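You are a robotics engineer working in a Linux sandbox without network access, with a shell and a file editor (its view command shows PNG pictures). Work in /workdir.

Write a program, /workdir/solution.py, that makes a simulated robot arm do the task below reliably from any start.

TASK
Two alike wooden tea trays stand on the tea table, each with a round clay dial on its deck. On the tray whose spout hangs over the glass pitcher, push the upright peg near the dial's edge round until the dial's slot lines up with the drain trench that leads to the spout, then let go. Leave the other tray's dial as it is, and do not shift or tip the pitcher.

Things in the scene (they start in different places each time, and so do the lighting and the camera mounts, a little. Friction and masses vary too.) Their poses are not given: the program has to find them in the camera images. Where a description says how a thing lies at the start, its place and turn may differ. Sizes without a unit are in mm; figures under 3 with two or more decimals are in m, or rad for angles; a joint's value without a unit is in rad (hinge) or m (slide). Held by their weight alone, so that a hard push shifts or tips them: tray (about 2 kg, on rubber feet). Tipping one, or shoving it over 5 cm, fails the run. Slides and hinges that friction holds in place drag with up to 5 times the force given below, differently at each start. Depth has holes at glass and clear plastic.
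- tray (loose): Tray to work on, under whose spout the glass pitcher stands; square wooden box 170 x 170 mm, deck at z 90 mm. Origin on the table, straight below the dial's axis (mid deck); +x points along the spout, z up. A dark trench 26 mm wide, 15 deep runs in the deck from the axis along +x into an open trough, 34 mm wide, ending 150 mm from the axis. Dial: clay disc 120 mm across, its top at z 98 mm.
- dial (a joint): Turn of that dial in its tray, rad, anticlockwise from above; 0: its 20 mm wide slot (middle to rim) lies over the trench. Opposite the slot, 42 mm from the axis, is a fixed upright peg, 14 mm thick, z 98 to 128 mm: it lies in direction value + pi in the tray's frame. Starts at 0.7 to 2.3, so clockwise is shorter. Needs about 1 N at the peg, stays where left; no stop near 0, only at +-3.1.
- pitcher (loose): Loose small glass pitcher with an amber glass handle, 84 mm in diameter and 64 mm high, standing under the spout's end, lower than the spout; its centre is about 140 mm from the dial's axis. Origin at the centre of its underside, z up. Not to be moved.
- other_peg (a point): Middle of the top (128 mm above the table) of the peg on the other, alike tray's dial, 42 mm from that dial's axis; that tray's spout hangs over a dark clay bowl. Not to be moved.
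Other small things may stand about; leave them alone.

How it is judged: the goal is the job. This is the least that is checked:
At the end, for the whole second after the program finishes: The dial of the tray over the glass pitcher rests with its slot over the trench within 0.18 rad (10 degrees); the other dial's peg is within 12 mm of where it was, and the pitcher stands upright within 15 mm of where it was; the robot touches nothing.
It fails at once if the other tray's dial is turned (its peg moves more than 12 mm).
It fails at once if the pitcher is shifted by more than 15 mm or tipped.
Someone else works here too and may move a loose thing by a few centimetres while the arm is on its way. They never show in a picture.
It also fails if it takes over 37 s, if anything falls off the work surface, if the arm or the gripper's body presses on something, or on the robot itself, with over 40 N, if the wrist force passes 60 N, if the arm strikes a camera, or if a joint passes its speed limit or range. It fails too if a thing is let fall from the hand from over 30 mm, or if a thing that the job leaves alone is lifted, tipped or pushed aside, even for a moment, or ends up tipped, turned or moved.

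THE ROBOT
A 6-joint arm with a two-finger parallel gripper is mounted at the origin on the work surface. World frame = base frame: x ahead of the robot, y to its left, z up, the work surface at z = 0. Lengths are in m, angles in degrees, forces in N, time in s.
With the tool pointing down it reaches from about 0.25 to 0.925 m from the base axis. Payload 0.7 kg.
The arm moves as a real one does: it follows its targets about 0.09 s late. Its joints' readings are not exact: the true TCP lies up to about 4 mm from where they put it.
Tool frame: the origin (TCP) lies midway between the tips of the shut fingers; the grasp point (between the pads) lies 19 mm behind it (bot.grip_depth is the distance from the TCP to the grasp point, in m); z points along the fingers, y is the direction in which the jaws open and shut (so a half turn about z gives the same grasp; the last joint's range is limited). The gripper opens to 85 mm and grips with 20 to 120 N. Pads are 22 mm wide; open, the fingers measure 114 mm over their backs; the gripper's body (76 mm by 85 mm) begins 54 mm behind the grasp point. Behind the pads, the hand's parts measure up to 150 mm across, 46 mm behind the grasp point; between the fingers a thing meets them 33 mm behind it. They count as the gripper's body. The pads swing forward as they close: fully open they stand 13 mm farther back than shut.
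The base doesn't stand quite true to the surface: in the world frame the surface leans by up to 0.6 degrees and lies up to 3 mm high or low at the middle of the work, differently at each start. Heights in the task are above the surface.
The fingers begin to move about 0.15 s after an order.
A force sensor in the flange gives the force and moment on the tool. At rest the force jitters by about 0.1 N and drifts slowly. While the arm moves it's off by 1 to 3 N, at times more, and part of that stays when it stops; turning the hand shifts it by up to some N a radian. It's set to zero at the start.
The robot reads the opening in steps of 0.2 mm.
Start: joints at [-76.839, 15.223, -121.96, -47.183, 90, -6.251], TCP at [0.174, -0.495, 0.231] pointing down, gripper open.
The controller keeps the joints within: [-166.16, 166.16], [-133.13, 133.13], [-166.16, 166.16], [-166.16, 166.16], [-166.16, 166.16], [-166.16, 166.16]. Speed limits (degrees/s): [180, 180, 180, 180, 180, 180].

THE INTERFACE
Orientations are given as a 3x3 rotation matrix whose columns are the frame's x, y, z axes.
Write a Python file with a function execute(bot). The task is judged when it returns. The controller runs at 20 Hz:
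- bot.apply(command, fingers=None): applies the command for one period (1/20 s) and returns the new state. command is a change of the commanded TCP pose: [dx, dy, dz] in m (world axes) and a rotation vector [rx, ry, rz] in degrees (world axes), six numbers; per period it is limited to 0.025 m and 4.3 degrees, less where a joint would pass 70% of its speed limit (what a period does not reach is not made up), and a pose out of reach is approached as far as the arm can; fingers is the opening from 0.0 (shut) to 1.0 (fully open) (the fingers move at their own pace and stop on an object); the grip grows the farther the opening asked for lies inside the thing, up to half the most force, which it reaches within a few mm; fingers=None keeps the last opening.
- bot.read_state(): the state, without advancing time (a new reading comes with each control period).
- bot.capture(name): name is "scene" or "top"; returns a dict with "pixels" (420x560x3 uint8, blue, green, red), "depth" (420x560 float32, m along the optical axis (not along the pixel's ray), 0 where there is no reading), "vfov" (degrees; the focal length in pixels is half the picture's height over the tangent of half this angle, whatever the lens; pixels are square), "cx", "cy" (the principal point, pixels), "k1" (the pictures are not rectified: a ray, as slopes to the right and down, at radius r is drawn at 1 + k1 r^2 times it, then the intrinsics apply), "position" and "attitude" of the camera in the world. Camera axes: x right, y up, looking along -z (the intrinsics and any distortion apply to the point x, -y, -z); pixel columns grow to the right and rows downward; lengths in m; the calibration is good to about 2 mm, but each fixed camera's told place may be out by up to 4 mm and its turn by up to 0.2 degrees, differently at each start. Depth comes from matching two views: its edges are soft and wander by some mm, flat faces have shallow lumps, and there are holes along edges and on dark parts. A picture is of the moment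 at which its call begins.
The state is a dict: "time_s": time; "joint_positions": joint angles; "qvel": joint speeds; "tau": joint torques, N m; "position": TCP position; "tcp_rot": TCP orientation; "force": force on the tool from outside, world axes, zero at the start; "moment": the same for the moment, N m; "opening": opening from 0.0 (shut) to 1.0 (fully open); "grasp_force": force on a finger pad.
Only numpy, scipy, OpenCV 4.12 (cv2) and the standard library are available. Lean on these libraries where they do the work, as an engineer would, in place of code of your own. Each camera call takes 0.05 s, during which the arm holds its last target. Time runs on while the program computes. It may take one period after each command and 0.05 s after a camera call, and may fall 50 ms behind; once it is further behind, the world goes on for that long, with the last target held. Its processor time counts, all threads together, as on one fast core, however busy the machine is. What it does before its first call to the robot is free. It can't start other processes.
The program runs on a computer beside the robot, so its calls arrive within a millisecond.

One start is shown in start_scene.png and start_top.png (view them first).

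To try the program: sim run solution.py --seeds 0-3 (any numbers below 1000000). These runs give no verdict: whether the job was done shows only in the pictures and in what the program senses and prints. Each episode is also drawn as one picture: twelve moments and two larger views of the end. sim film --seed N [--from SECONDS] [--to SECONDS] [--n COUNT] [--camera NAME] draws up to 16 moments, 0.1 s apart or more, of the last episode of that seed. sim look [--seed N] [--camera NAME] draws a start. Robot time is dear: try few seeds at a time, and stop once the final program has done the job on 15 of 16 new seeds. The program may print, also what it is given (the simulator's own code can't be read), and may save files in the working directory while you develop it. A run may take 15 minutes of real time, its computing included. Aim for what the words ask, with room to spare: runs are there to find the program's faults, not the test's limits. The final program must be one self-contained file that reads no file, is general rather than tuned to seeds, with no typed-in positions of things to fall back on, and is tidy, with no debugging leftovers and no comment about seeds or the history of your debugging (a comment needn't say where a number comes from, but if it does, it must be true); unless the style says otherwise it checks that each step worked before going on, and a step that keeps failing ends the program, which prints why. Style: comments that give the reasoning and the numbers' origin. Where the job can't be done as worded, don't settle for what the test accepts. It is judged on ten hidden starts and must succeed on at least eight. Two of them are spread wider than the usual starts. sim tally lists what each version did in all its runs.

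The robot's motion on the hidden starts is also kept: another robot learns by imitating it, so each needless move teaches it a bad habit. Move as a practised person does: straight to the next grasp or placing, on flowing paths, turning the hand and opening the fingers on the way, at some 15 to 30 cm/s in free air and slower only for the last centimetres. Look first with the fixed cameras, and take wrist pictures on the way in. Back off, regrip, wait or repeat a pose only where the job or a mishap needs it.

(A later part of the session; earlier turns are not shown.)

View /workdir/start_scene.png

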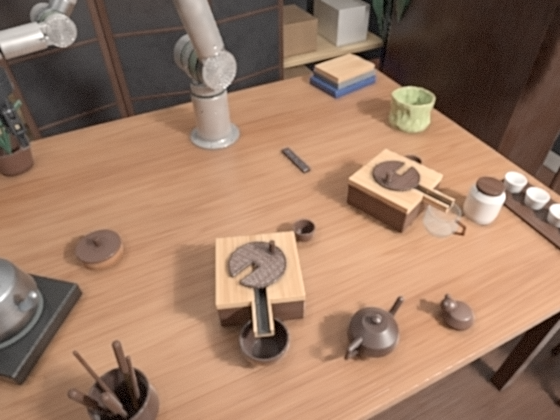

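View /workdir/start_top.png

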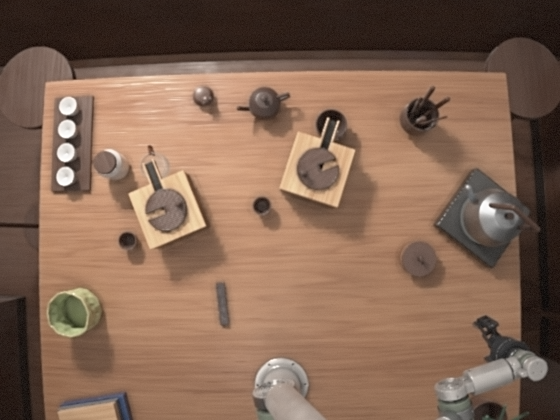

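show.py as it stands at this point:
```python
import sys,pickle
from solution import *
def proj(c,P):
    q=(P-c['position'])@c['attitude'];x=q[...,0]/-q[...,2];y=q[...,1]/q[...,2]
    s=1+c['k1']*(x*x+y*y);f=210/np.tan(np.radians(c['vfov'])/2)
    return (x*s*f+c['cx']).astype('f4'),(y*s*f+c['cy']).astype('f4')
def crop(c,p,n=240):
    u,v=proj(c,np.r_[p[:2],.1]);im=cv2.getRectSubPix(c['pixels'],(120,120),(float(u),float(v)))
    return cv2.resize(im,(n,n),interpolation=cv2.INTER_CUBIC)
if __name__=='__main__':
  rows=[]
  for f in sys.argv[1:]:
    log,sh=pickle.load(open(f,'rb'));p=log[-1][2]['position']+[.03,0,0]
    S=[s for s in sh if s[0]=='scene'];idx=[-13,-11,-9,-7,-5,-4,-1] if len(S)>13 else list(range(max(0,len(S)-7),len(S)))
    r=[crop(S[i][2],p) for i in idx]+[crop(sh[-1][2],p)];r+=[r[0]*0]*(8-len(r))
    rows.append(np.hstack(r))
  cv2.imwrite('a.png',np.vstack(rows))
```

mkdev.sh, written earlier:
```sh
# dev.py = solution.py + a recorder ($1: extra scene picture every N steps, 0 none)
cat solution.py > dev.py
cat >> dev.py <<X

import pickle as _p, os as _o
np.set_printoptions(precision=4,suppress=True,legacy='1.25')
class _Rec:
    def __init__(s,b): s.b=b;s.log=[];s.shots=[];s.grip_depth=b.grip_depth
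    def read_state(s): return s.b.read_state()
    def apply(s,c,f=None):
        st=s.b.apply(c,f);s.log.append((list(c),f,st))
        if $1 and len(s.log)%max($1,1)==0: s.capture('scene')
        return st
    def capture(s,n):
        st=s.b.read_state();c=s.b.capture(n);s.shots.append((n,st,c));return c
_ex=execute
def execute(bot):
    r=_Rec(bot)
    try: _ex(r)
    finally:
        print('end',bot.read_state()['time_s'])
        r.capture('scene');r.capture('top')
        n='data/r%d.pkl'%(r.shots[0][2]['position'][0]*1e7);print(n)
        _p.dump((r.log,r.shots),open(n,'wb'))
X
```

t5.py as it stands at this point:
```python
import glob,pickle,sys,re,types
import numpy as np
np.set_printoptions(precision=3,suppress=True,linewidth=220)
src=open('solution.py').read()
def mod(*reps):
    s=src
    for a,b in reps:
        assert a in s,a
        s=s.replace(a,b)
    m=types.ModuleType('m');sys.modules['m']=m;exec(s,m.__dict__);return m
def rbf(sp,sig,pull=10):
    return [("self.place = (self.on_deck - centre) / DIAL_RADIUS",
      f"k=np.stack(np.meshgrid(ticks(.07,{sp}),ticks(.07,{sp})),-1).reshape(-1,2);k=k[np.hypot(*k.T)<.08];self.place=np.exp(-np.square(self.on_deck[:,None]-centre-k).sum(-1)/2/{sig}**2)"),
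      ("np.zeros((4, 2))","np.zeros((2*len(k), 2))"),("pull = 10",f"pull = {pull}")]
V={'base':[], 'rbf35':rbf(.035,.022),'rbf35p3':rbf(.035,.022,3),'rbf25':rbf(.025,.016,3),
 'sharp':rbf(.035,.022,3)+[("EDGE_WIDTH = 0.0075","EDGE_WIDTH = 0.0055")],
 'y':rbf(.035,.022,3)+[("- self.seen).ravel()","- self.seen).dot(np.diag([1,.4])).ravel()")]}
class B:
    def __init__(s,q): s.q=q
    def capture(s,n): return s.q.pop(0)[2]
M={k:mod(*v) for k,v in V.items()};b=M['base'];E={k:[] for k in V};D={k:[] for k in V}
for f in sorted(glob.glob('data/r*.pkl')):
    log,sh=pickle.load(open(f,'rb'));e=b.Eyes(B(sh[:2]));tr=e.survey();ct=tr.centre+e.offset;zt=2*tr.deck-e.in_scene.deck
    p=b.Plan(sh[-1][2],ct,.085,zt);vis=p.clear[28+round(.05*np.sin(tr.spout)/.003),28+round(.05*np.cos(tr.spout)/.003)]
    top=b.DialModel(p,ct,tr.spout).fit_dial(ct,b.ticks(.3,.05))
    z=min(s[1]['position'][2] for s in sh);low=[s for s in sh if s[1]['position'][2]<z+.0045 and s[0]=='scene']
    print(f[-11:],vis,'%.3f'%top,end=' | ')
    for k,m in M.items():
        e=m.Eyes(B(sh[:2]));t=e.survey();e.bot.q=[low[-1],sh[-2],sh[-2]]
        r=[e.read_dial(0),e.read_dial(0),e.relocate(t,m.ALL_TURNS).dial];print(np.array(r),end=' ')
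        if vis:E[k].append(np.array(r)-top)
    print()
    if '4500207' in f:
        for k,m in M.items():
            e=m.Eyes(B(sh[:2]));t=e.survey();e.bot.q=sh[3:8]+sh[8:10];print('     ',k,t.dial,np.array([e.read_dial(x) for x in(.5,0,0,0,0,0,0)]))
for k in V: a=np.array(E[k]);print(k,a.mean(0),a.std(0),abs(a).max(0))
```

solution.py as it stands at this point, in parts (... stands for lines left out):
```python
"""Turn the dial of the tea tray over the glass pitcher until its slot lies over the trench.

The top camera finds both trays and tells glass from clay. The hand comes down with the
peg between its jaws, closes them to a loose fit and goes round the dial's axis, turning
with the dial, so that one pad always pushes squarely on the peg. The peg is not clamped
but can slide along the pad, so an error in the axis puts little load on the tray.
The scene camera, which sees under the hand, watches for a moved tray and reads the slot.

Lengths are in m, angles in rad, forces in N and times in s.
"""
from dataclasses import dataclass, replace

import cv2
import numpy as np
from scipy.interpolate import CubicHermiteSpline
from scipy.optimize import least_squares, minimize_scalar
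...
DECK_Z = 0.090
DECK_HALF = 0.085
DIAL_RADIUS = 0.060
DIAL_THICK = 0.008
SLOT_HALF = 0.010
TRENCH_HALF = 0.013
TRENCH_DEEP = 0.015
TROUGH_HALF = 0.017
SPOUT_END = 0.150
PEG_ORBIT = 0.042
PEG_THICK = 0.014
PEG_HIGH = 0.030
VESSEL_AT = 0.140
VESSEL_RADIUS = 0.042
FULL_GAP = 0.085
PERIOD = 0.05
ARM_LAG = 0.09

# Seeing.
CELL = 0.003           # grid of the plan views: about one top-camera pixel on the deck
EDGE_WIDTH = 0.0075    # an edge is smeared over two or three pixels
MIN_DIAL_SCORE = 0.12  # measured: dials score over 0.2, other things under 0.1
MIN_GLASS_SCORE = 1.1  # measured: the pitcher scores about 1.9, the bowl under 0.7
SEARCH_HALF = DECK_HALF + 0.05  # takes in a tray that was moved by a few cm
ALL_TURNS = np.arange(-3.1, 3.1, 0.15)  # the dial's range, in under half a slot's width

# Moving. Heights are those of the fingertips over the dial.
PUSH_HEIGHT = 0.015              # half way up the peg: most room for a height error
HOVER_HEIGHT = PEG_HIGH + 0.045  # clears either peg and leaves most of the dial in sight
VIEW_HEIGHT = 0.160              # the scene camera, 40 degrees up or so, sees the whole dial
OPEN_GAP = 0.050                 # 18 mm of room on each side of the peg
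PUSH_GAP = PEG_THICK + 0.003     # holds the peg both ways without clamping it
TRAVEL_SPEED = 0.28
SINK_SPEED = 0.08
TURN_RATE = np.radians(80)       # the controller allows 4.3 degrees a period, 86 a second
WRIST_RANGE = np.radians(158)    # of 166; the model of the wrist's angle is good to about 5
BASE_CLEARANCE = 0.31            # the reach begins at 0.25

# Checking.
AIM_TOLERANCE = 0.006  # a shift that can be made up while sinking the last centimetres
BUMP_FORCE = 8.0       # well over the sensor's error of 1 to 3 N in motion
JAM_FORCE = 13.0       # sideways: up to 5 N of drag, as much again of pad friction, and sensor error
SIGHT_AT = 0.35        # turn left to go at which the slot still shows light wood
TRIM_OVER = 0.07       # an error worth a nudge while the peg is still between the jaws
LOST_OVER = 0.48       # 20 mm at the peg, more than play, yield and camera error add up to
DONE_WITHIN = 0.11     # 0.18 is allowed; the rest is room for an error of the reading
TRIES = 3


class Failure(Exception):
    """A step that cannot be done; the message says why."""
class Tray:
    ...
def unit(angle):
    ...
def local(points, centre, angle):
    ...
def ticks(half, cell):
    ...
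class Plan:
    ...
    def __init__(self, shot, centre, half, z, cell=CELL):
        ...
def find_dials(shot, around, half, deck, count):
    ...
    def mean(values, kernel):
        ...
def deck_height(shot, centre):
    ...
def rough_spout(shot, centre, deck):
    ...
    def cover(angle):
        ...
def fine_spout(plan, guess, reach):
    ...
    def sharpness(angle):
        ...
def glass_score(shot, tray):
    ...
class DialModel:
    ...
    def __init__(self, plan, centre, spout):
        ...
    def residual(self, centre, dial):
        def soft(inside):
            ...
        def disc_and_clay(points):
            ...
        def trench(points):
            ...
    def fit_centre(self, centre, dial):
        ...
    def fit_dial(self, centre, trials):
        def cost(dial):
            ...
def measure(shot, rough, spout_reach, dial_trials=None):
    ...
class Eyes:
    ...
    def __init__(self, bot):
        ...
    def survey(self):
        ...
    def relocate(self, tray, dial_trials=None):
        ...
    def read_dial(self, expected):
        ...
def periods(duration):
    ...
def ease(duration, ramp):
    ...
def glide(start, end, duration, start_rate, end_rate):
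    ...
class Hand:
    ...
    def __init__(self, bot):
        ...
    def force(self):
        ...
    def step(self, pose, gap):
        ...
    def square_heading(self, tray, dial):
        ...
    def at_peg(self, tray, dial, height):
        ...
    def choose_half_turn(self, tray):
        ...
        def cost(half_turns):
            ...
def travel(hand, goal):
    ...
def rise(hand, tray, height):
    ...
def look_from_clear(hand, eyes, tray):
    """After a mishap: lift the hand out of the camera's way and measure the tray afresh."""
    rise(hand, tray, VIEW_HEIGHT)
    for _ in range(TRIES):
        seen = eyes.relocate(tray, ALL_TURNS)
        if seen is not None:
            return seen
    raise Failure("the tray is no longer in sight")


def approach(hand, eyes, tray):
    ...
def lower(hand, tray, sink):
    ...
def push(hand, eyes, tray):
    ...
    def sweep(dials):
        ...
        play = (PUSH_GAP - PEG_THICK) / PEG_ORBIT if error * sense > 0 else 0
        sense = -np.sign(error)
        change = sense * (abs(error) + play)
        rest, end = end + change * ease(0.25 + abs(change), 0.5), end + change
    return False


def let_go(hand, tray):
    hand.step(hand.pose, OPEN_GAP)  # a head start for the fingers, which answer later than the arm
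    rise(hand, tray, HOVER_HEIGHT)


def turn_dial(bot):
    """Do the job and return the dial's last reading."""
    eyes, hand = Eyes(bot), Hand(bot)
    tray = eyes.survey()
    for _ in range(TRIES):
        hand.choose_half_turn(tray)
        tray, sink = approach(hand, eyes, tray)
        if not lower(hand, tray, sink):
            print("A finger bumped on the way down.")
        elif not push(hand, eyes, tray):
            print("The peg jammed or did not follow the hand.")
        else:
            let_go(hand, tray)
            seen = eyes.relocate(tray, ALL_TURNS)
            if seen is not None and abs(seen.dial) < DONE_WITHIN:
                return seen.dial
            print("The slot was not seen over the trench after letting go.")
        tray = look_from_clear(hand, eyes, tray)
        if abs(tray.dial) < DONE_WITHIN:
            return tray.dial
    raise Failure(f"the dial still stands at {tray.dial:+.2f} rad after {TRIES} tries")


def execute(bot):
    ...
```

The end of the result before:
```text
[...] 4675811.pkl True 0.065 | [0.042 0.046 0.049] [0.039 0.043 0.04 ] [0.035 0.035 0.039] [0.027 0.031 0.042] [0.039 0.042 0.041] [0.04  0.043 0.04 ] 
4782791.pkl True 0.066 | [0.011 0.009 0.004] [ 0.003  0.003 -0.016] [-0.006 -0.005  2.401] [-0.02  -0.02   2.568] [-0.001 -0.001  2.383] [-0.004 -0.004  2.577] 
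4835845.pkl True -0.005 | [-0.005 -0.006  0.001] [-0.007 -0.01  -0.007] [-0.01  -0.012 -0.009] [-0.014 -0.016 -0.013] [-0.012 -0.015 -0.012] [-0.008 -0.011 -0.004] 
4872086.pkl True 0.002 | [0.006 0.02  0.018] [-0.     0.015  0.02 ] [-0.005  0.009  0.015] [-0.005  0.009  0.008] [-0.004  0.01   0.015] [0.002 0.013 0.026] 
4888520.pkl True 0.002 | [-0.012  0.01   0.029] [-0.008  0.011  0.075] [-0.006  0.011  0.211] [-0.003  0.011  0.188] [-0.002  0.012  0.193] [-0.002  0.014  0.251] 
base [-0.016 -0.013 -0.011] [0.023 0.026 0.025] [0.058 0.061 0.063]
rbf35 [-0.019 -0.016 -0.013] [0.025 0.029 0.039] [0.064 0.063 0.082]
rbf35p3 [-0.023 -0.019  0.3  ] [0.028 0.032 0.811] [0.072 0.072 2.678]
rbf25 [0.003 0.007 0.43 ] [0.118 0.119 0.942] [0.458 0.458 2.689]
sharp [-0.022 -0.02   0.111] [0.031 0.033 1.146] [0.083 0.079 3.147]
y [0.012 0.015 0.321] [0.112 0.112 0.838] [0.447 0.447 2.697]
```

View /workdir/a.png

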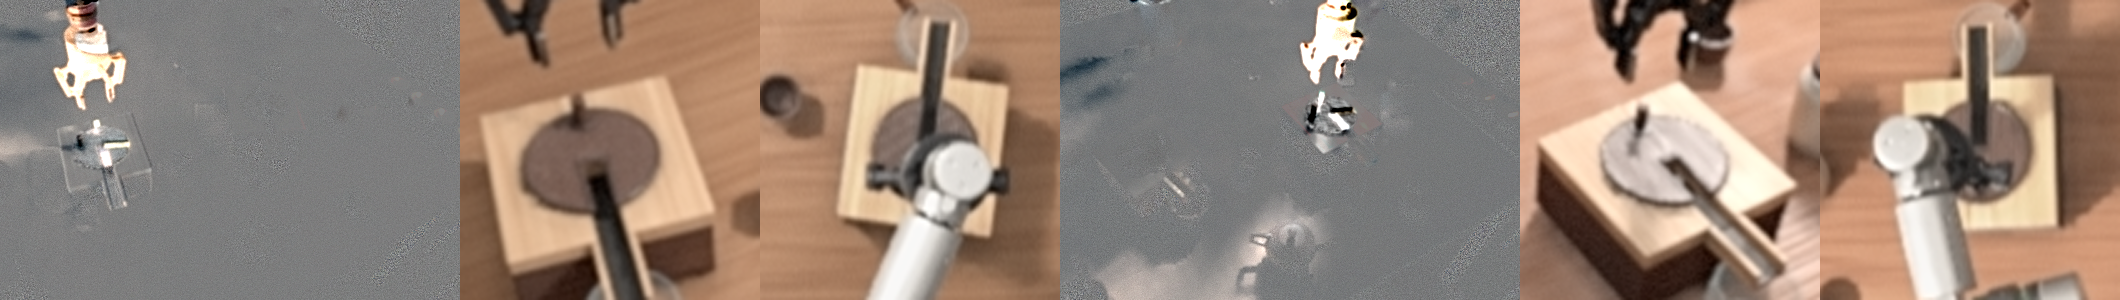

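```bash
cd /workdir; python3 - <<'E'
s=open('solution.py').read()
def R(a,b):
    global s
    assert s.count(a)==1,a
    s=s.replace(a,b)
def between(a,b,new):
    global s
    i=s.index(a);j=s.index(b,i);s=s[:i]+new+s[j:]
between("def push(","def let_go(",'''class Arc:
    """Steers the hand round the dial's axis. Places on the arc are given as turns of the dial.

    Drag and joint friction hold the arm some mm behind its command, and by a changing
    amount; 4 mm are 0.1 rad here. So that shortfall is measured and added to the command.
    """

    def __init__(self, hand, tray):
        self.hand, self.tray = hand, tray
        self.unloaded = hand.force()
        self.sent = [tray.dial] * 3
        self.shortfall = 0.0

    def reached(self):
        """Where the hand is on the arc, by its joints."""
        x, y = local(self.hand.bot.read_state()["position"], self.tray.centre, self.tray.spout + self.sent[-1])
        return self.sent[-1] + np.arctan2(-y, -x)

    def follow(self, aims):
        """False if the peg jams."""
        for aim in aims:
            self.sent.append(aim + self.shortfall)
            place = self.hand.at_peg(self.tray, self.sent[-1], PUSH_HEIGHT)[:3]
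            self.hand.step(np.r_[place, self.hand.at_peg(self.tray, aim, PUSH_HEIGHT)[3]], PUSH_GAP)
            # A free arm would by now be between the two commands before this one.
            shortfall = np.mean(self.sent[-3:-1]) - self.reached()
            self.shortfall += 0.25 * (np.clip(shortfall, -0.2, 0.2) - self.shortfall)
            if np.linalg.norm((self.hand.force() - self.unloaded)[:2]) > JAM_FORCE:
                return False
        return True

    def finish(self, aims):
        """Follow the aims and let the arm arrive at the last, to within a mm."""
        free = self.follow(aims)
        for _ in range(periods(0.4)):
            if not free or abs(self.reached() - aims[-1]) < 0.001 / PEG_ORBIT:
                break
            free = self.follow(aims[-1:])
        return free

    def read_dial(self, eyes):
        """The dial's turn, and how far that is from the hand's place at the same moment."""
        reached = self.reached()
        dial = eyes.read_dial(reached)
        self.sent.append(self.sent[-1])  # the command is held while the picture is taken
        return dial, dial - reached


def push(hand, eyes, tray):
    """Take the peg round to the goal. False if it jams or does not follow the hand."""
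    # The dial differs from the hand's place by the play in the jaws and by the errors of
    # cameras and joints. One look late in the push shows the sum, and the rest of the arc
    # is fitted to it.
    arc, ramp = Arc(hand, tray), 0.3
    aims = tray.dial * (1 - ease(abs(tray.dial) / TURN_RATE / (1 - ramp) + 0.3, ramp))
    look = np.argmax(np.abs(aims) < min(SIGHT_AT, abs(tray.dial) / 3))
    if not arc.follow(aims[:look + 1]):
        return False
    _, offset = arc.read_dial(eyes)
    if abs(offset) > LOST_OVER:
        return False
    rate = (aims[look] - aims[look - 1]) / PERIOD
    sense = np.sign(rate)
    # Even braking takes twice as long as going on at this rate would.
    aims = glide(aims[look], -offset, np.clip(2 * abs((offset + aims[look]) / rate), 0.3, 1.0), rate, 0)

    for _ in range(TRIES):
        if not arc.finish(aims):
            return False
        dial, offset = arc.read_dial(eyes)
        if abs(dial) < TRIM_OVER or abs(offset) > LOST_OVER:
            break
        # Nudge. To turn back, the other pad must first cross the play.
        play = (PUSH_GAP - PEG_THICK) / PEG_ORBIT if dial * sense > 0 else 0
        sense = -np.sign(dial)
        change = sense * play - offset - aims[-1]
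        aims = aims[-1] + change * ease(0.25 + abs(change), 0.5)
    return abs(dial) < DONE_WITHIN


''')
R("ARM_LAG = 0.09\n","")
R("JAM_FORCE = 13.0       # sideways: up to 5 N of drag, as much again of pad friction, and sensor error","JAM_FORCE = 18.0       # sideways; a stiff dial with pad friction and sensor error read 13")
R("SIGHT_AT = 0.35        # turn left to go at which the slot still shows light wood","SIGHT_AT = 0.30        # turn left to go: room to brake, and the slot still shows light wood")
R("more than play, yield and camera error add up to","more than play and position errors add up to")
R("np.arange(-3.1, 3.1, 0.15)  # the dial's range, in under half a slot's width","0.15 * np.arange(-20, 21)  # the dial's range, in steps of under half the slot's width")
R("seen = eyes.relocate(tray, ALL_TURNS)\n            if seen is not None and","seen = eyes.relocate(replace(tray, dial=0.0), ALL_TURNS)\n            if seen is not None and")
R("so an error in the axis puts little load on the tray.","which limits the load that an error in the axis puts on the tray.")
open('solution.py','w').write(s)
E
cat > t6.py <<'E'
import glob,pickle
import solution
from solution import *
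class B:
    def __init__(s,q): s.q=q
    def capture(s,n): return s.q.pop(0)[2]
for f in sorted(glob.glob('data/r*.pkl')):
    log,sh=pickle.load(open(f,'rb'));e=Eyes(B(sh[:2]+[sh[-2]]));t=e.survey();r=e.relocate(replace(t,dial=0.),ALL_TURNS);t=e.in_scene
    m=DialModel(Plan(sh[-2][2],t.centre,.085,t.deck),t.centre,t.spout);C=np.array([np.square(m.residual(t.centre,a)).sum() for a in ALL_TURNS])
    top=sh[0][2];sc=[]
    solution.MIN_DIAL_SCORE=.2;n2=len(find_dials(top,top['position'][:2],.65,DECK_Z,5));solution.MIN_DIAL_SCORE=.1;cs=find_dials(top,top['position'][:2],.65,DECK_Z,5);solution.MIN_DIAL_SCORE=.12
    print(f,'%.3f near %.1f far %.1f'%(r.dial,C[19:22].min(),C[abs(ALL_TURNS)>.4].min()),n2,len(cs),[round(float(glass_score(top,Tray(c,deck_height(top,c),rough_spout(top,c,deck_height(top,c))))),2) for c in cs])
E
python3 t6.py; sh mkdev.sh 0; sim run dev.py --seeds 105-107
```

```text
data/r4344406.pkl 0.039 near 90.2 far 130.9 2 2 [1.97, 0.68]
data/r4419245.pkl 0.016 near 60.7 far 138.9 2 2 [0.41, 1.88]
data/r4450548.pkl 0.015 near 125.7 far 151.7 2 2 [0.36, 1.93]
data/r4500207.pkl -0.030 near 170.6 far 364.2 2 2 [0.43, 1.69]
data/r4504186.pkl 0.064 near 158.9 far 238.5 2 2 [0.54, 1.95]
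data/r4510399.pkl 0.039 near 82.8 far 118.2 2 2 [1.94, 0.41]
data/r4521073.pkl 0.052 near 89.0 far 159.0 2 2 [1.86, 0.67]
data/r4533827.pkl 0.049 near 91.9 far 147.1 2 2 [1.79, 0.7]
data/r4533883.pkl 0.026 near 52.4 far 73.1 2 2 [1.82, 0.48]
data/r4543395.pkl 0.007 near 105.5 far 131.2 2 2 [0.5, 1.93]
data/r4582075.pkl -0.029 near 116.2 far 161.4 2 2 [0.33, 1.9]
data/r4595080.pkl 0.021 near 74.1 far 172.3 2 2 [1.96, 0.51]
data/r4675811.pkl 0.046 near 86.0 far 123.4 2 2 [1.83, 0.47]
data/r4782791.pkl -0.008 near 149.0 far 208.5 2 2 [0.45, 1.89]
data/r4835845.pkl -0.001 near 64.3 far 152.2 2 2 [1.86, 0.73]
data/r4872086.pkl 0.017 near 108.7 far 165.7 2 2 [0.37, 1.91]
data/r4888520.pkl 0.007 near 163.3 far 300.4 2 2 [0.49, 1.82]
seed 105: ran (9.05 s)
  peaks (forces smoothed over 0.04 s; joint_speed as a share of its limit): {'wrist_N': 4.87, 'joint_speed': 0.39}
  printed:
    survey 0.00+0.10  [0.5529 0.2497 0.0909 0.0593 1.5013]
    relocate 3.90+0.05  [0.5531 0.2491 0.0909 0.0593 1.5013]
    read_dial 6.15+0.05 0.3483938750437008 0.4096105763687779
    read_dial 6.80+0.05 -0.05776989599046792 -0.04819706019605723
    relocate 7.60+0.05  [ 0.5534  0.249   0.0909  0.0593 -0.0712]
    Done: the slot lies over the trench, off by -0.071 rad.
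    end 7.65
    data/r4526904.pkl
seed 106: ran (7.45 s)
  peaks (forces smoothed over 0.04 s; joint_speed as a share of its limit): {'wrist_N': 10.01, 'joint_speed': 0.37}
  printed:
    survey 0.00+0.10  [ 0.5124 -0.1822  0.0934 -0.1745  1.329 ]
    relocate 2.15+0.05  [ 0.5124 -0.1822  0.0934 -0.1625  1.329 ]
    read_dial 4.25+0.05 0.36999264506989504 0.5829584860144909
    read_dial 5.20+0.05 -0.2144907582954424 0.053214257546118096
    relocate 6.00+0.05  [ 0.516  -0.1807  0.0934 -0.1685  0.0069]
    Done: the slot lies over the trench, off by +0.007 rad.
    end 6.05
    data/r4419245.pkl
seed 107: ran (9.7 s)
  peaks (forces smoothed over 0.04 s; joint_speed as a share of its limit): {'wrist_N': 5.86, 'joint_speed': 0.36}
  printed:
    survey 0.00+0.10  [0.6111 0.1994 0.0832 0.04   1.1846]
    relocate 3.85+0.05  [0.611  0.1994 0.0832 0.04   1.1846]
    read_dial 5.80+0.05 0.3766458792652818 0.5969015243335072
    read_dial 6.80+0.05 -0.23516828268213957 -0.10822814994410303
    read_dial 7.45+0.05 -0.06311959004631607 0.013273612203704932
    relocate 8.25+0.05  [0.6111 0.2    0.0832 0.04   0.0783]
    Done: the slot lies over the trench, off by +0.078 rad.
    end 8.3
    data/r4500207.pkl
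seed 105 drawn, picture: /workdir/pics/film_45_105.png
seed 106 drawn, picture: /workdir/pics/film_45_106.png
seed 107 drawn, picture: /workdir/pics/film_45_107.png
3 run
```

```bash
cd /workdir; cat > fr.py <<'E'
from show import *
class B:
    def __init__(s,q): s.q=q
    def capture(s,n): return s.q.pop(0)[2]
for f in sys.argv[1:]:
    log,sh=pickle.load(open(f,'rb'));e=Eyes(B(sh[:2]));t=e.survey();c=sh[0][1]['position'].copy();F0=None;print(f)
    for i,(d,g,s) in enumerate(log):
        c+=d[:3]
        if s['position'][2]<t.deck+.03:
            if F0 is None:F0=s['force']
            v=s['position'][:2]-t.centre;r=v/np.hypot(*v);tt=np.array([r[1],-r[0]]);F=s['force']-F0;er=(s['position']-c)[:2]*1e3
            x,y=local(s['position'],t.centre,t.spout)
            if i%2==0:print('%.2f a %.3f r %.1f err r %.1f t %.1f  Fr %.1f Ft %.1f Fz %.1f gf %.1f op %.0f'%(s['time_s'],np.arctan2(-y,-x),np.hypot(*v)*1e3,er@r,er@tt,F[:2]@r,F[:2]@tt,F[2],s['grasp_force'],s['opening']*85))
E
python3 fr.py data/r4419245.pkl data/r4500207.pkl data/r4526904.pkl
```

```text
data/r4419245.pkl
3.00 a 1.341 r 42.3 err r 0.2 t -0.0  Fr 0.1 Ft 1.9 Fz -0.2 gf 0.0 op 44
3.10 a 1.341 r 42.3 err r 0.2 t -0.0  Fr 0.6 Ft 1.0 Fz 0.0 gf 0.0 op 29
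3.20 a 1.339 r 42.3 err r 0.2 t -0.4  Fr 0.5 Ft 5.6 Fz 2.5 gf 2.0 op 17
3.30 a 1.326 r 42.2 err r 0.2 t -1.4  Fr -0.4 Ft 0.7 Fz 0.6 gf 0.0 op 17
3.40 a 1.282 r 42.0 err r 0.1 t -2.6  Fr -0.4 Ft -0.6 Fz -0.3 gf 0.0 op 17
3.50 a 1.223 r 41.9 err r 0.1 t -4.3  Fr -3.1 Ft -4.2 Fz 0.0 gf 2.0 op 17
3.60 a 1.131 r 41.9 err r 0.2 t -5.6  Fr -0.7 Ft -3.3 Fz 0.5 gf 2.3 op 17
3.70 a 1.012 r 42.1 err r 0.5 t -5.8  Fr 2.5 Ft -6.1 Fz -1.9 gf 2.7 op 17
3.80 a 0.893 r 42.5 err r 0.9 t -5.9  Fr 3.8 Ft -5.9 Fz 0.7 gf 2.8 op 17
3.90 a 0.778 r 42.8 err r 1.2 t -6.0  Fr 2.9 Ft -7.2 Fz 0.3 gf 3.0 op 17
4.00 a 0.667 r 43.1 err r 1.6 t -6.3  Fr 6.2 Ft -8.4 Fz -0.4 gf 3.3 op 17
4.10 a 0.557 r 43.4 err r 1.9 t -6.7  Fr 8.7 Ft -8.6 Fz 2.4 gf 3.5 op 17
4.20 a 0.441 r 43.2 err r 1.8 t -6.8  Fr 6.9 Ft -10.8 Fz 2.6 gf 3.5 op 17
4.35 a 0.287 r 43.0 err r 1.3 t -5.1  Fr 5.2 Ft -9.9 Fz 4.2 gf 3.2 op 17
4.45 a 0.209 r 43.0 err r 1.4 t -5.9  Fr 5.4 Ft -9.7 Fz 3.5 gf 3.4 op 17
4.55 a 0.114 r 43.0 err r 1.4 t -5.5  Fr 5.0 Ft -9.6 Fz 2.4 gf 3.6 op 17
4.65 a 0.026 r 43.1 err r 1.4 t -4.8  Fr 4.5 Ft -11.1 Fz 2.4 gf 3.2 op 17
4.75 a -0.047 r 43.2 err r 1.4 t -4.2  Fr 3.2 Ft -10.6 Fz 1.4 gf 2.9 op 17
4.85 a -0.103 r 43.2 err r 1.4 t -3.6  Fr 2.7 Ft -10.0 Fz 1.9 gf 2.7 op 17
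4.95 a -0.146 r 43.2 err r 1.3 t -3.2  Fr 2.2 Ft -9.5 Fz 0.8 gf 2.5 op 17
5.05 a -0.177 r 43.2 err r 1.3 t -2.8  Fr 2.1 Ft -9.6 Fz 0.4 gf 2.4 op 17
5.15 a -0.196 r 43.2 err r 1.3 t -2.3  Fr 1.6 Ft -8.6 Fz 0.2 gf 2.4 op 17
5.30 a -0.205 r 43.3 err r 1.3 t -2.0  Fr 3.2 Ft -8.8 Fz 0.1 gf 2.3 op 17
5.40 a -0.205 r 43.3 err r 1.3 t -2.0  Fr 2.9 Ft -8.9 Fz 0.1 gf 2.3 op 17
5.50 a -0.237 r 43.3 err r 1.3 t -0.7  Fr -0.7 Ft -3.3 Fz -1.2 gf 0.0 op 30
5.60 a -0.247 r 45.6 err r 3.6 t -0.2  Fr -0.2 Ft -2.5 Fz -1.9 gf 0.0 op 45
data/r4500207.pkl
4.70 a 1.184 r 42.3 err r 0.3 t -0.1  Fr -0.2 Ft 0.8 Fz -0.5 gf 0.0 op 44
4.80 a 1.183 r 42.3 err r 0.3 t -0.0  Fr 0.2 Ft 1.6 Fz 0.2 gf 0.0 op 29
4.90 a 1.176 r 42.3 err r 0.3 t -0.2  Fr 1.2 Ft 3.8 Fz 1.7 gf 1.0 op 17
5.00 a 1.167 r 42.3 err r 0.3 t -1.6  Fr -0.3 Ft 1.1 Fz 0.8 gf 0.0 op 17
5.10 a 1.119 r 42.3 err r 0.5 t -3.1  Fr -0.2 Ft 1.2 Fz 1.2 gf 0.0 op 17
5.20 a 1.049 r 42.3 err r 0.6 t -4.6  Fr 0.6 Ft -2.1 Fz 2.8 gf 1.5 op 17
5.30 a 0.952 r 42.6 err r 1.0 t -5.6  Fr 2.2 Ft -2.9 Fz 2.9 gf 1.8 op 17
5.40 a 0.835 r 43.0 err r 1.4 t -5.8  Fr 1.3 Ft -5.6 Fz 1.5 gf 2.0 op 17
5.50 a 0.715 r 43.2 err r 1.6 t -5.7  Fr 3.4 Ft -5.0 Fz 2.3 gf 2.0 op 17
5.60 a 0.599 r 43.4 err r 1.7 t -5.6  Fr 4.2 Ft -3.3 Fz 0.8 gf 2.0 op 17
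5.70 a 0.485 r 43.5 err r 1.8 t -5.5  Fr 2.9 Ft -6.1 Fz 0.8 gf 2.0 op 17
5.80 a 0.375 r 43.6 err r 1.8 t -5.5  Fr 3.9 Ft -5.6 Fz 0.2 gf 2.0 op 17
5.95 a 0.254 r 43.7 err r 1.9 t -4.7  Fr 1.1 Ft -4.9 Fz 0.6 gf 1.9 op 17
6.05 a 0.170 r 44.0 err r 2.2 t -4.9  Fr 4.0 Ft -4.7 Fz -0.2 gf 2.0 op 17
6.15 a 0.083 r 44.6 err r 2.7 t -4.7  Fr 1.3 Ft -4.5 Fz -2.1 gf 1.8 op 17
6.25 a 0.006 r 45.3 err r 3.5 t -4.5  Fr -2.2 Ft -3.4 Fz -2.3 gf 1.1 op 17
6.35 a -0.058 r 45.6 err r 3.7 t -4.3  Fr 0.4 Ft -3.6 Fz -2.2 gf 1.3 op 17
6.45 a -0.111 r 45.5 err r 3.6 t -4.1  Fr -0.2 Ft -4.8 Fz -2.2 gf 1.3 op 17
6.55 a -0.155 r 45.3 err r 3.4 t -3.7  Fr 0.0 Ft -4.7 Fz -3.0 gf 1.3 op 17
6.65 a -0.190 r 45.1 err r 3.2 t -3.3  Fr -1.3 Ft -2.9 Fz -2.7 gf 1.2 op 17
6.75 a -0.220 r 44.4 err r 2.3 t -2.5  Fr 0.6 Ft -4.3 Fz -2.5 gf 1.3 op 17
6.90 a -0.254 r 42.9 err r 0.8 t -0.8  Fr -0.7 Ft -4.2 Fz -1.6 gf 1.2 op 17
7.00 a -0.258 r 42.7 err r 0.6 t 1.3  Fr 0.1 Ft -4.1 Fz -1.4 gf 1.1 op 17
7.10 a -0.262 r 42.7 err r 0.9 t 5.1  Fr -1.0 Ft -0.7 Fz -0.8 gf 0.2 op 17
7.20 a -0.239 r 41.6 err r 0.3 t 8.2  Fr -1.0 Ft -0.0 Fz -0.9 gf 0.0 op 17
7.30 a -0.175 r 41.0 err r -0.3 t 7.9  Fr -0.1 Ft 1.9 Fz 2.7 gf 1.2 op 17
7.40 a -0.103 r 41.1 err r -0.5 t 6.3  Fr -1.1 Ft 1.2 Fz 1.7 gf 1.1 op 17
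7.55 a -0.005 r 41.6 err r -0.4 t 2.5  Fr -4.0 Ft 0.4 Fz -0.6 gf 1.1 op 17
7.65 a 0.028 r 42.0 err r -0.1 t 1.1  Fr -2.3 Ft 1.4 Fz -2.3 gf 1.0 op 17
7.75 a 0.053 r 41.9 err r -0.2 t 0.0  Fr -1.7 Ft -0.1 Fz -0.4 gf 0.0 op 30
data/r4526904.pkl
4.70 a 1.502 r 42.6 err r 0.0 t 0.1  Fr 0.0 Ft 0.0 Fz 0.0 gf 0.0 op 50
4.80 a 1.501 r 42.6 err r 0.0 t 0.2  Fr -0.1 Ft -0.3 Fz 0.3 gf 0.0 op 37
4.90 a 1.502 r 42.6 err r 0.0 t 0.1  Fr 0.2 Ft -0.3 Fz -0.5 gf 0.0 op 22
5.00 a 1.496 r 42.7 err r 0.1 t -0.4  Fr 0.5 Ft 0.9 Fz 1.0 gf 0.6 op 17
5.10 a 1.481 r 42.9 err r 0.3 t -1.8  Fr -0.6 Ft -0.3 Fz -0.3 gf 0.0 op 17
5.20 a 1.426 r 43.5 err r 1.0 t -3.0  Fr -0.7 Ft -0.1 Fz 0.5 gf 0.0 op 17
5.30 a 1.363 r 43.4 err r 1.2 t -5.0  Fr 1.4 Ft -1.7 Fz 1.8 gf 1.3 op 17
5.40 a 1.259 r 43.7 err r 1.6 t -6.0  Fr 2.9 Ft -1.7 Fz 1.3 gf 1.6 op 17
5.50 a 1.134 r 43.8 err r 1.8 t -6.1  Fr 3.2 Ft -1.7 Fz 1.7 gf 1.6 op 17
5.60 a 1.008 r 43.8 err r 1.9 t -5.9  Fr 2.5 Ft -1.7 Fz 1.3 gf 1.6 op 17
5.70 a 0.886 r 43.8 err r 1.9 t -5.8  Fr 1.5 Ft -1.2 Fz -0.0 gf 1.6 op 17
5.80 a 0.768 r 43.7 err r 1.9 t -5.8  Fr 2.4 Ft 0.4 Fz -0.1 gf 1.5 op 17
5.90 a 0.651 r 43.6 err r 1.8 t -5.8  Fr 1.9 Ft -1.1 Fz 1.0 gf 1.5 op 17
6.00 a 0.536 r 43.5 err r 1.8 t -5.8  Fr 3.8 Ft -1.1 Fz 0.4 gf 1.5 op 17
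6.10 a 0.421 r 43.4 err r 1.8 t -5.8  Fr 2.5 Ft 0.4 Fz 1.7 gf 1.5 op 17
6.25 a 0.269 r 43.5 err r 1.8 t -4.2  Fr 1.8 Ft 1.0 Fz 1.4 gf 1.2 op 17
6.35 a 0.195 r 43.9 err r 2.3 t -4.9  Fr -2.2 Ft 2.0 Fz -1.2 gf 0.9 op 17
6.45 a 0.116 r 44.6 err r 3.0 t -4.7  Fr 0.4 Ft 3.1 Fz -0.5 gf 0.9 op 17
6.55 a 0.050 r 44.7 err r 3.1 t -4.2  Fr 0.9 Ft 2.7 Fz -2.3 gf 0.9 op 17
6.65 a 0.001 r 44.7 err r 3.1 t -3.7  Fr 1.7 Ft 2.6 Fz -2.1 gf 0.9 op 17
6.75 a -0.031 r 44.6 err r 2.9 t -3.1  Fr 1.2 Ft 3.5 Fz -2.3 gf 1.0 op 17
6.90 a -0.066 r 43.5 err r 1.7 t -1.8  Fr 2.3 Ft 3.3 Fz -2.1 gf 1.0 op 17
7.00 a -0.079 r 42.8 err r 1.0 t -1.2  Fr 2.6 Ft 3.0 Fz -2.7 gf 1.0 op 17
7.10 a -0.096 r 42.2 err r 0.4 t -0.5  Fr 1.8 Ft 4.5 Fz -1.2 gf 0.0 op 30
```

```bash
cd /workdir; python3 - <<'E'
s=open('solution.py').read()
def R(a,b):
    global s
    assert s.count(a)==1,a
    s=s.replace(a,b)
def between(a,b,new):
    global s
    i=s.index(a);j=s.index(b,i);s=s[:i]+new+s[j:]
between("    def follow(","    def read_dial(self, eyes",'''    def step(self, aim):
        """One period's command. False if the peg jams."""
        self.sent.append(aim + self.shortfall)
        outward = -unit(self.tray.spout + aim)
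        pose = self.hand.at_peg(self.tray, aim, PUSH_HEIGHT)
        pose[:2] = self.hand.at_peg(self.tray, self.sent[-1], PUSH_HEIGHT)[:2] + self.give * outward
        self.hand.step(pose, PUSH_GAP)

        # A free arm would by now be between the two commands before this one.
        shortfall = np.mean(self.sent[-3:-1]) - self.reached()
        self.shortfall += 0.25 * (np.clip(shortfall, -0.2, 0.2) - self.shortfall)
        # A stiff dial presses the peg so hard on the pad that it will not slide, and an
        # error in the axis would then drag the tray. So the arc gives way to a radial pull,
        # by 0.2 mm per N and period, and by 4 mm at most: the pad is 11 mm to each side.
        force = (self.hand.force() - self.unloaded)[:2]
        pull = force @ outward - np.clip(force @ outward, -GIVE_FORCE, GIVE_FORCE)
        self.give = np.clip(self.give + 0.0002 * pull, -0.004, 0.004)
        return np.linalg.norm(force) < JAM_FORCE

    def follow(self, aims):
        return all(self.step(aim) for aim in aims)

    def finish(self, aims):
        """Follow the aims until the hand is within a mm of the last, waiting for it if need be."""
        goal = aims[-1]
        sense = np.sign(goal - self.reached())
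        for aim in np.r_[aims, [goal] * periods(0.4)]:
            if not self.step(aim):
                return False
            if sense * (goal - self.reached()) < 0.001 / PEG_ORBIT:
                break
        self.shortfall = 0.0  # left on, it would make the arm creep past the goal
        return self.step(goal)

''')
R("        self.shortfall = 0.0\n","        self.shortfall = 0.0\n        self.give = 0.0\n")
R("JAM_FORCE =","GIVE_FORCE = 3.5       # just over that error\nJAM_FORCE =")
R("the pitcher scores about 1.9, the bowl under 0.7","the pitcher scores over 1.6, the bowl under 0.8")
R("ease(0.25 + abs(change), 0.5)","ease(0.3 + 1.5 * abs(change), 0.5)")
open('solution.py','w').write(s)
E
sh mkdev.sh 0; sim run dev.py --seeds 105-107; python3 fr.py data/r4419245.pkl data/r4500207.pkl
```

```text
seed 105: ran (9.1 s, 0.05 s of it while the program computed)
  peaks (forces smoothed over 0.04 s; joint_speed as a share of its limit): {'wrist_N': 4.91, 'joint_speed': 0.39}
  printed:
    survey 0.00+0.15  [0.5529 0.2497 0.0909 0.0593 1.5013]
    relocate 3.95+0.05  [0.5532 0.2491 0.0909 0.0653 1.5013]
    read_dial 6.20+0.05 0.34878051001333077 0.4118628186362892
    read_dial 6.85+0.05 -0.058252673338769094 -0.0618018326764204
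    relocate 7.65+0.05  [ 0.5534  0.2489  0.0909  0.0593 -0.031 ]
    Done: the slot lies over the trench, off by -0.031 rad.
    end 7.7
    data/r4526904.pkl
seed 106: ran (7.3 s)
  peaks (forces smoothed over 0.04 s; joint_speed as a share of its limit): {'wrist_N': 9.84, 'joint_speed': 0.37}
  printed:
    survey 0.00+0.10  [ 0.5124 -0.1822  0.0934 -0.1745  1.329 ]
    relocate 2.15+0.05  [ 0.5124 -0.1822  0.0934 -0.1625  1.329 ]
    read_dial 4.25+0.05 0.36737133566391156 0.5437645379139326
    read_dial 5.05+0.05 -0.1640832363690152 0.028841179408518193
    relocate 5.85+0.05  [ 0.515  -0.1822  0.0934 -0.1625  0.0164]
    Done: the slot lies over the trench, off by +0.016 rad.
    end 5.9
    data/r4419245.pkl
seed 107: ran (9.8 s, 0.05 s of it while the program computed)
  peaks (forces smoothed over 0.04 s; joint_speed as a share of its limit): {'wrist_N': 5.75, 'joint_speed': 0.36}
  printed:
    survey 0.00+0.15  [0.6111 0.1994 0.0832 0.04   1.1846]
    relocate 3.90+0.05  [0.611  0.1994 0.0832 0.04   1.1846]
    read_dial 5.85+0.05 0.3766530931840435 0.5953650381084553
    read_dial 6.80+0.05 -0.2169810958645199 -0.08685846938984444
    read_dial 7.55+0.05 -0.03868041078539091 0.03437945757192566
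    relocate 8.35+0.05  [0.6111 0.1997 0.0832 0.04   0.0354]
    Done: the slot lies over the trench, off by +0.035 rad.
    end 8.4
    data/r4500207.pkl
seed 105 drawn, picture: /workdir/pics/film_48_105.png
seed 106 drawn, picture: /workdir/pics/film_48_106.png
seed 107 drawn, picture: /workdir/pics/film_48_107.png
3 run
data/r4419245.pkl
3.00 a 1.341 r 42.3 err r 0.2 t -0.0  Fr 0.1 Ft 1.9 Fz -0.2 gf 0.0 op 44
3.10 a 1.341 r 42.3 err r 0.2 t -0.0  Fr 0.6 Ft 1.0 Fz 0.0 gf 0.0 op 29
3.20 a 1.339 r 42.3 err r 0.2 t -0.4  Fr 0.5 Ft 5.6 Fz 2.5 gf 2.0 op 17
3.30 a 1.326 r 42.2 err r 0.2 t -1.4  Fr -0.4 Ft 0.7 Fz 0.6 gf 0.0 op 17
3.40 a 1.282 r 42.0 err r 0.1 t -2.6  Fr -0.4 Ft -0.6 Fz -0.3 gf 0.0 op 17
3.50 a 1.223 r 41.9 err r 0.1 t -4.3  Fr -3.1 Ft -4.2 Fz 0.0 gf 2.0 op 17
3.60 a 1.131 r 41.8 err r 0.4 t -5.6  Fr -0.1 Ft -3.5 Fz 0.4 gf 2.4 op 17
3.70 a 1.013 r 42.1 err r 0.6 t -5.9  Fr 2.9 Ft -6.3 Fz -2.0 gf 2.7 op 17
3.80 a 0.894 r 42.4 err r 1.0 t -5.9  Fr 4.3 Ft -6.0 Fz 0.7 gf 2.9 op 17
3.90 a 0.779 r 42.8 err r 1.4 t -6.1  Fr 3.4 Ft -7.4 Fz 0.4 gf 3.1 op 17
4.00 a 0.668 r 43.1 err r 1.7 t -6.4  Fr 6.7 Ft -8.7 Fz -0.3 gf 3.4 op 17
4.10 a 0.556 r 43.4 err r 1.2 t -6.7  Fr 7.0 Ft -8.1 Fz 1.8 gf 3.3 op 17
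4.20 a 0.438 r 43.8 err r 1.3 t -6.8  Fr 6.7 Ft -10.8 Fz 2.5 gf 3.5 op 17
4.35 a 0.284 r 44.3 err r 1.3 t -5.1  Fr 5.1 Ft -10.3 Fz 3.8 gf 3.2 op 17
4.45 a 0.208 r 44.2 err r 1.4 t -5.8  Fr 5.4 Ft -9.6 Fz 3.8 gf 3.4 op 17
4.55 a 0.115 r 44.2 err r 1.3 t -5.4  Fr 4.8 Ft -8.9 Fz 2.6 gf 3.4 op 17
4.65 a 0.030 r 44.3 err r 1.3 t -4.7  Fr 4.1 Ft -10.8 Fz 2.3 gf 3.1 op 17
4.75 a -0.038 r 44.3 err r 1.3 t -4.0  Fr 3.2 Ft -9.9 Fz 1.9 gf 2.8 op 17
4.85 a -0.089 r 44.4 err r 1.3 t -3.4  Fr 2.5 Ft -9.2 Fz 2.4 gf 2.7 op 17
4.95 a -0.127 r 44.4 err r 1.3 t -2.9  Fr 2.2 Ft -9.3 Fz 1.4 gf 2.5 op 17
5.05 a -0.151 r 44.4 err r 1.2 t -0.5  Fr 2.0 Ft -8.6 Fz 0.8 gf 2.3 op 17
5.20 a -0.151 r 44.4 err r 1.2 t -0.5  Fr 2.4 Ft -8.3 Fz 0.7 gf 2.2 op 17
5.30 a -0.167 r 44.2 err r 0.9 t 0.1  Fr 0.4 Ft -3.2 Fz -0.8 gf 0.0 op 23
5.40 a -0.172 r 45.7 err r 2.4 t 0.4  Fr -0.9 Ft -3.3 Fz -1.3 gf 0.0 op 38
data/r4500207.pkl
4.75 a 1.185 r 42.3 err r 0.3 t -0.1  Fr -0.3 Ft 0.7 Fz -0.4 gf 0.0 op 44
4.85 a 1.184 r 42.3 err r 0.3 t -0.0  Fr 0.1 Ft 1.3 Fz 0.5 gf 0.0 op 29
4.95 a 1.176 r 42.4 err r 0.3 t -0.2  Fr 1.2 Ft 2.7 Fz 2.0 gf 1.0 op 17
5.05 a 1.168 r 42.3 err r 0.3 t -1.6  Fr 0.2 Ft 0.4 Fz 0.9 gf 0.0 op 17
5.15 a 1.120 r 42.4 err r 0.5 t -3.1  Fr -0.1 Ft -0.3 Fz 0.8 gf 0.0 op 17
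5.25 a 1.050 r 42.3 err r 0.6 t -4.6  Fr 1.0 Ft -3.5 Fz 4.4 gf 1.5 op 17
5.35 a 0.952 r 42.6 err r 1.0 t -5.6  Fr 1.9 Ft -4.6 Fz 2.4 gf 1.8 op 17
5.45 a 0.836 r 43.0 err r 1.4 t -5.8  Fr 2.2 Ft -4.7 Fz 2.8 gf 2.0 op 17
5.55 a 0.716 r 43.3 err r 1.6 t -5.7  Fr 3.9 Ft -4.8 Fz 2.7 gf 2.0 op 17
5.65 a 0.599 r 43.4 err r 1.7 t -5.6  Fr 4.2 Ft -4.3 Fz 1.8 gf 2.0 op 17
5.75 a 0.486 r 43.5 err r 1.8 t -5.5  Fr 3.8 Ft -5.6 Fz 2.3 gf 2.0 op 17
5.85 a 0.375 r 43.6 err r 1.9 t -5.5  Fr 2.6 Ft -4.9 Fz 1.0 gf 2.0 op 17
6.00 a 0.254 r 43.7 err r 1.9 t -4.7  Fr 2.1 Ft -6.0 Fz 2.0 gf 2.0 op 17
6.10 a 0.170 r 43.9 err r 2.1 t -4.9  Fr 2.5 Ft -5.5 Fz 0.2 gf 1.9 op 17
6.20 a 0.084 r 44.6 err r 2.8 t -4.7  Fr 1.8 Ft -6.5 Fz -1.0 gf 1.9 op 17
6.30 a 0.007 r 45.3 err r 3.5 t -4.5  Fr -0.4 Ft -4.2 Fz -1.8 gf 1.1 op 17
6.40 a -0.057 r 45.6 err r 3.7 t -4.3  Fr -0.2 Ft -4.8 Fz -1.6 gf 1.3 op 17
6.50 a -0.110 r 45.5 err r 3.7 t -4.0  Fr -0.5 Ft -4.6 Fz -2.7 gf 1.3 op 17
6.60 a -0.154 r 45.3 err r 3.4 t -3.7  Fr -2.1 Ft -3.5 Fz -1.6 gf 1.3 op 17
6.70 a -0.188 r 45.1 err r 3.2 t -3.3  Fr -0.3 Ft -4.1 Fz -1.8 gf 1.2 op 17
6.80 a -0.217 r 44.3 err r 2.3 t -0.1  Fr -0.8 Ft -3.8 Fz -1.3 gf 1.2 op 17
6.95 a -0.224 r 44.0 err r 1.9 t 0.1  Fr -1.2 Ft -4.6 Fz -1.7 gf 1.2 op 17
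7.05 a -0.230 r 43.7 err r 1.7 t 1.9  Fr 0.5 Ft -4.0 Fz -1.5 gf 1.2 op 17
7.15 a -0.230 r 43.6 err r 1.8 t 4.8  Fr -1.7 Ft 0.2 Fz 0.2 gf 0.0 op 17
7.25 a -0.193 r 42.2 err r 0.6 t 6.4  Fr -1.9 Ft 0.2 Fz 0.6 gf 0.0 op 17
7.35 a -0.149 r 41.2 err r -0.4 t 6.5  Fr 0.3 Ft 1.4 Fz 1.3 gf 1.3 op 17
7.45 a -0.096 r 41.0 err r -0.7 t 5.4  Fr -0.0 Ft 0.8 Fz 2.0 gf 1.2 op 17
7.55 a -0.039 r 41.3 err r -0.8 t -0.8  Fr -3.3 Ft -0.7 Fz 0.1 gf 1.0 op 17
7.70 a -0.034 r 41.3 err r -0.8 t -1.0  Fr -1.7 Ft 1.1 Fz -1.2 gf 1.0 op 17
7.80 a -0.027 r 41.1 err r -1.0 t -1.4  Fr -1.9 Ft -1.0 Fz -0.3 gf 0.0 op 23
7.90 a -0.018 r 42.6 err r 0.6 t -1.7  Fr -2.5 Ft -1.1 Fz -0.3 gf 0.0 op 38
```

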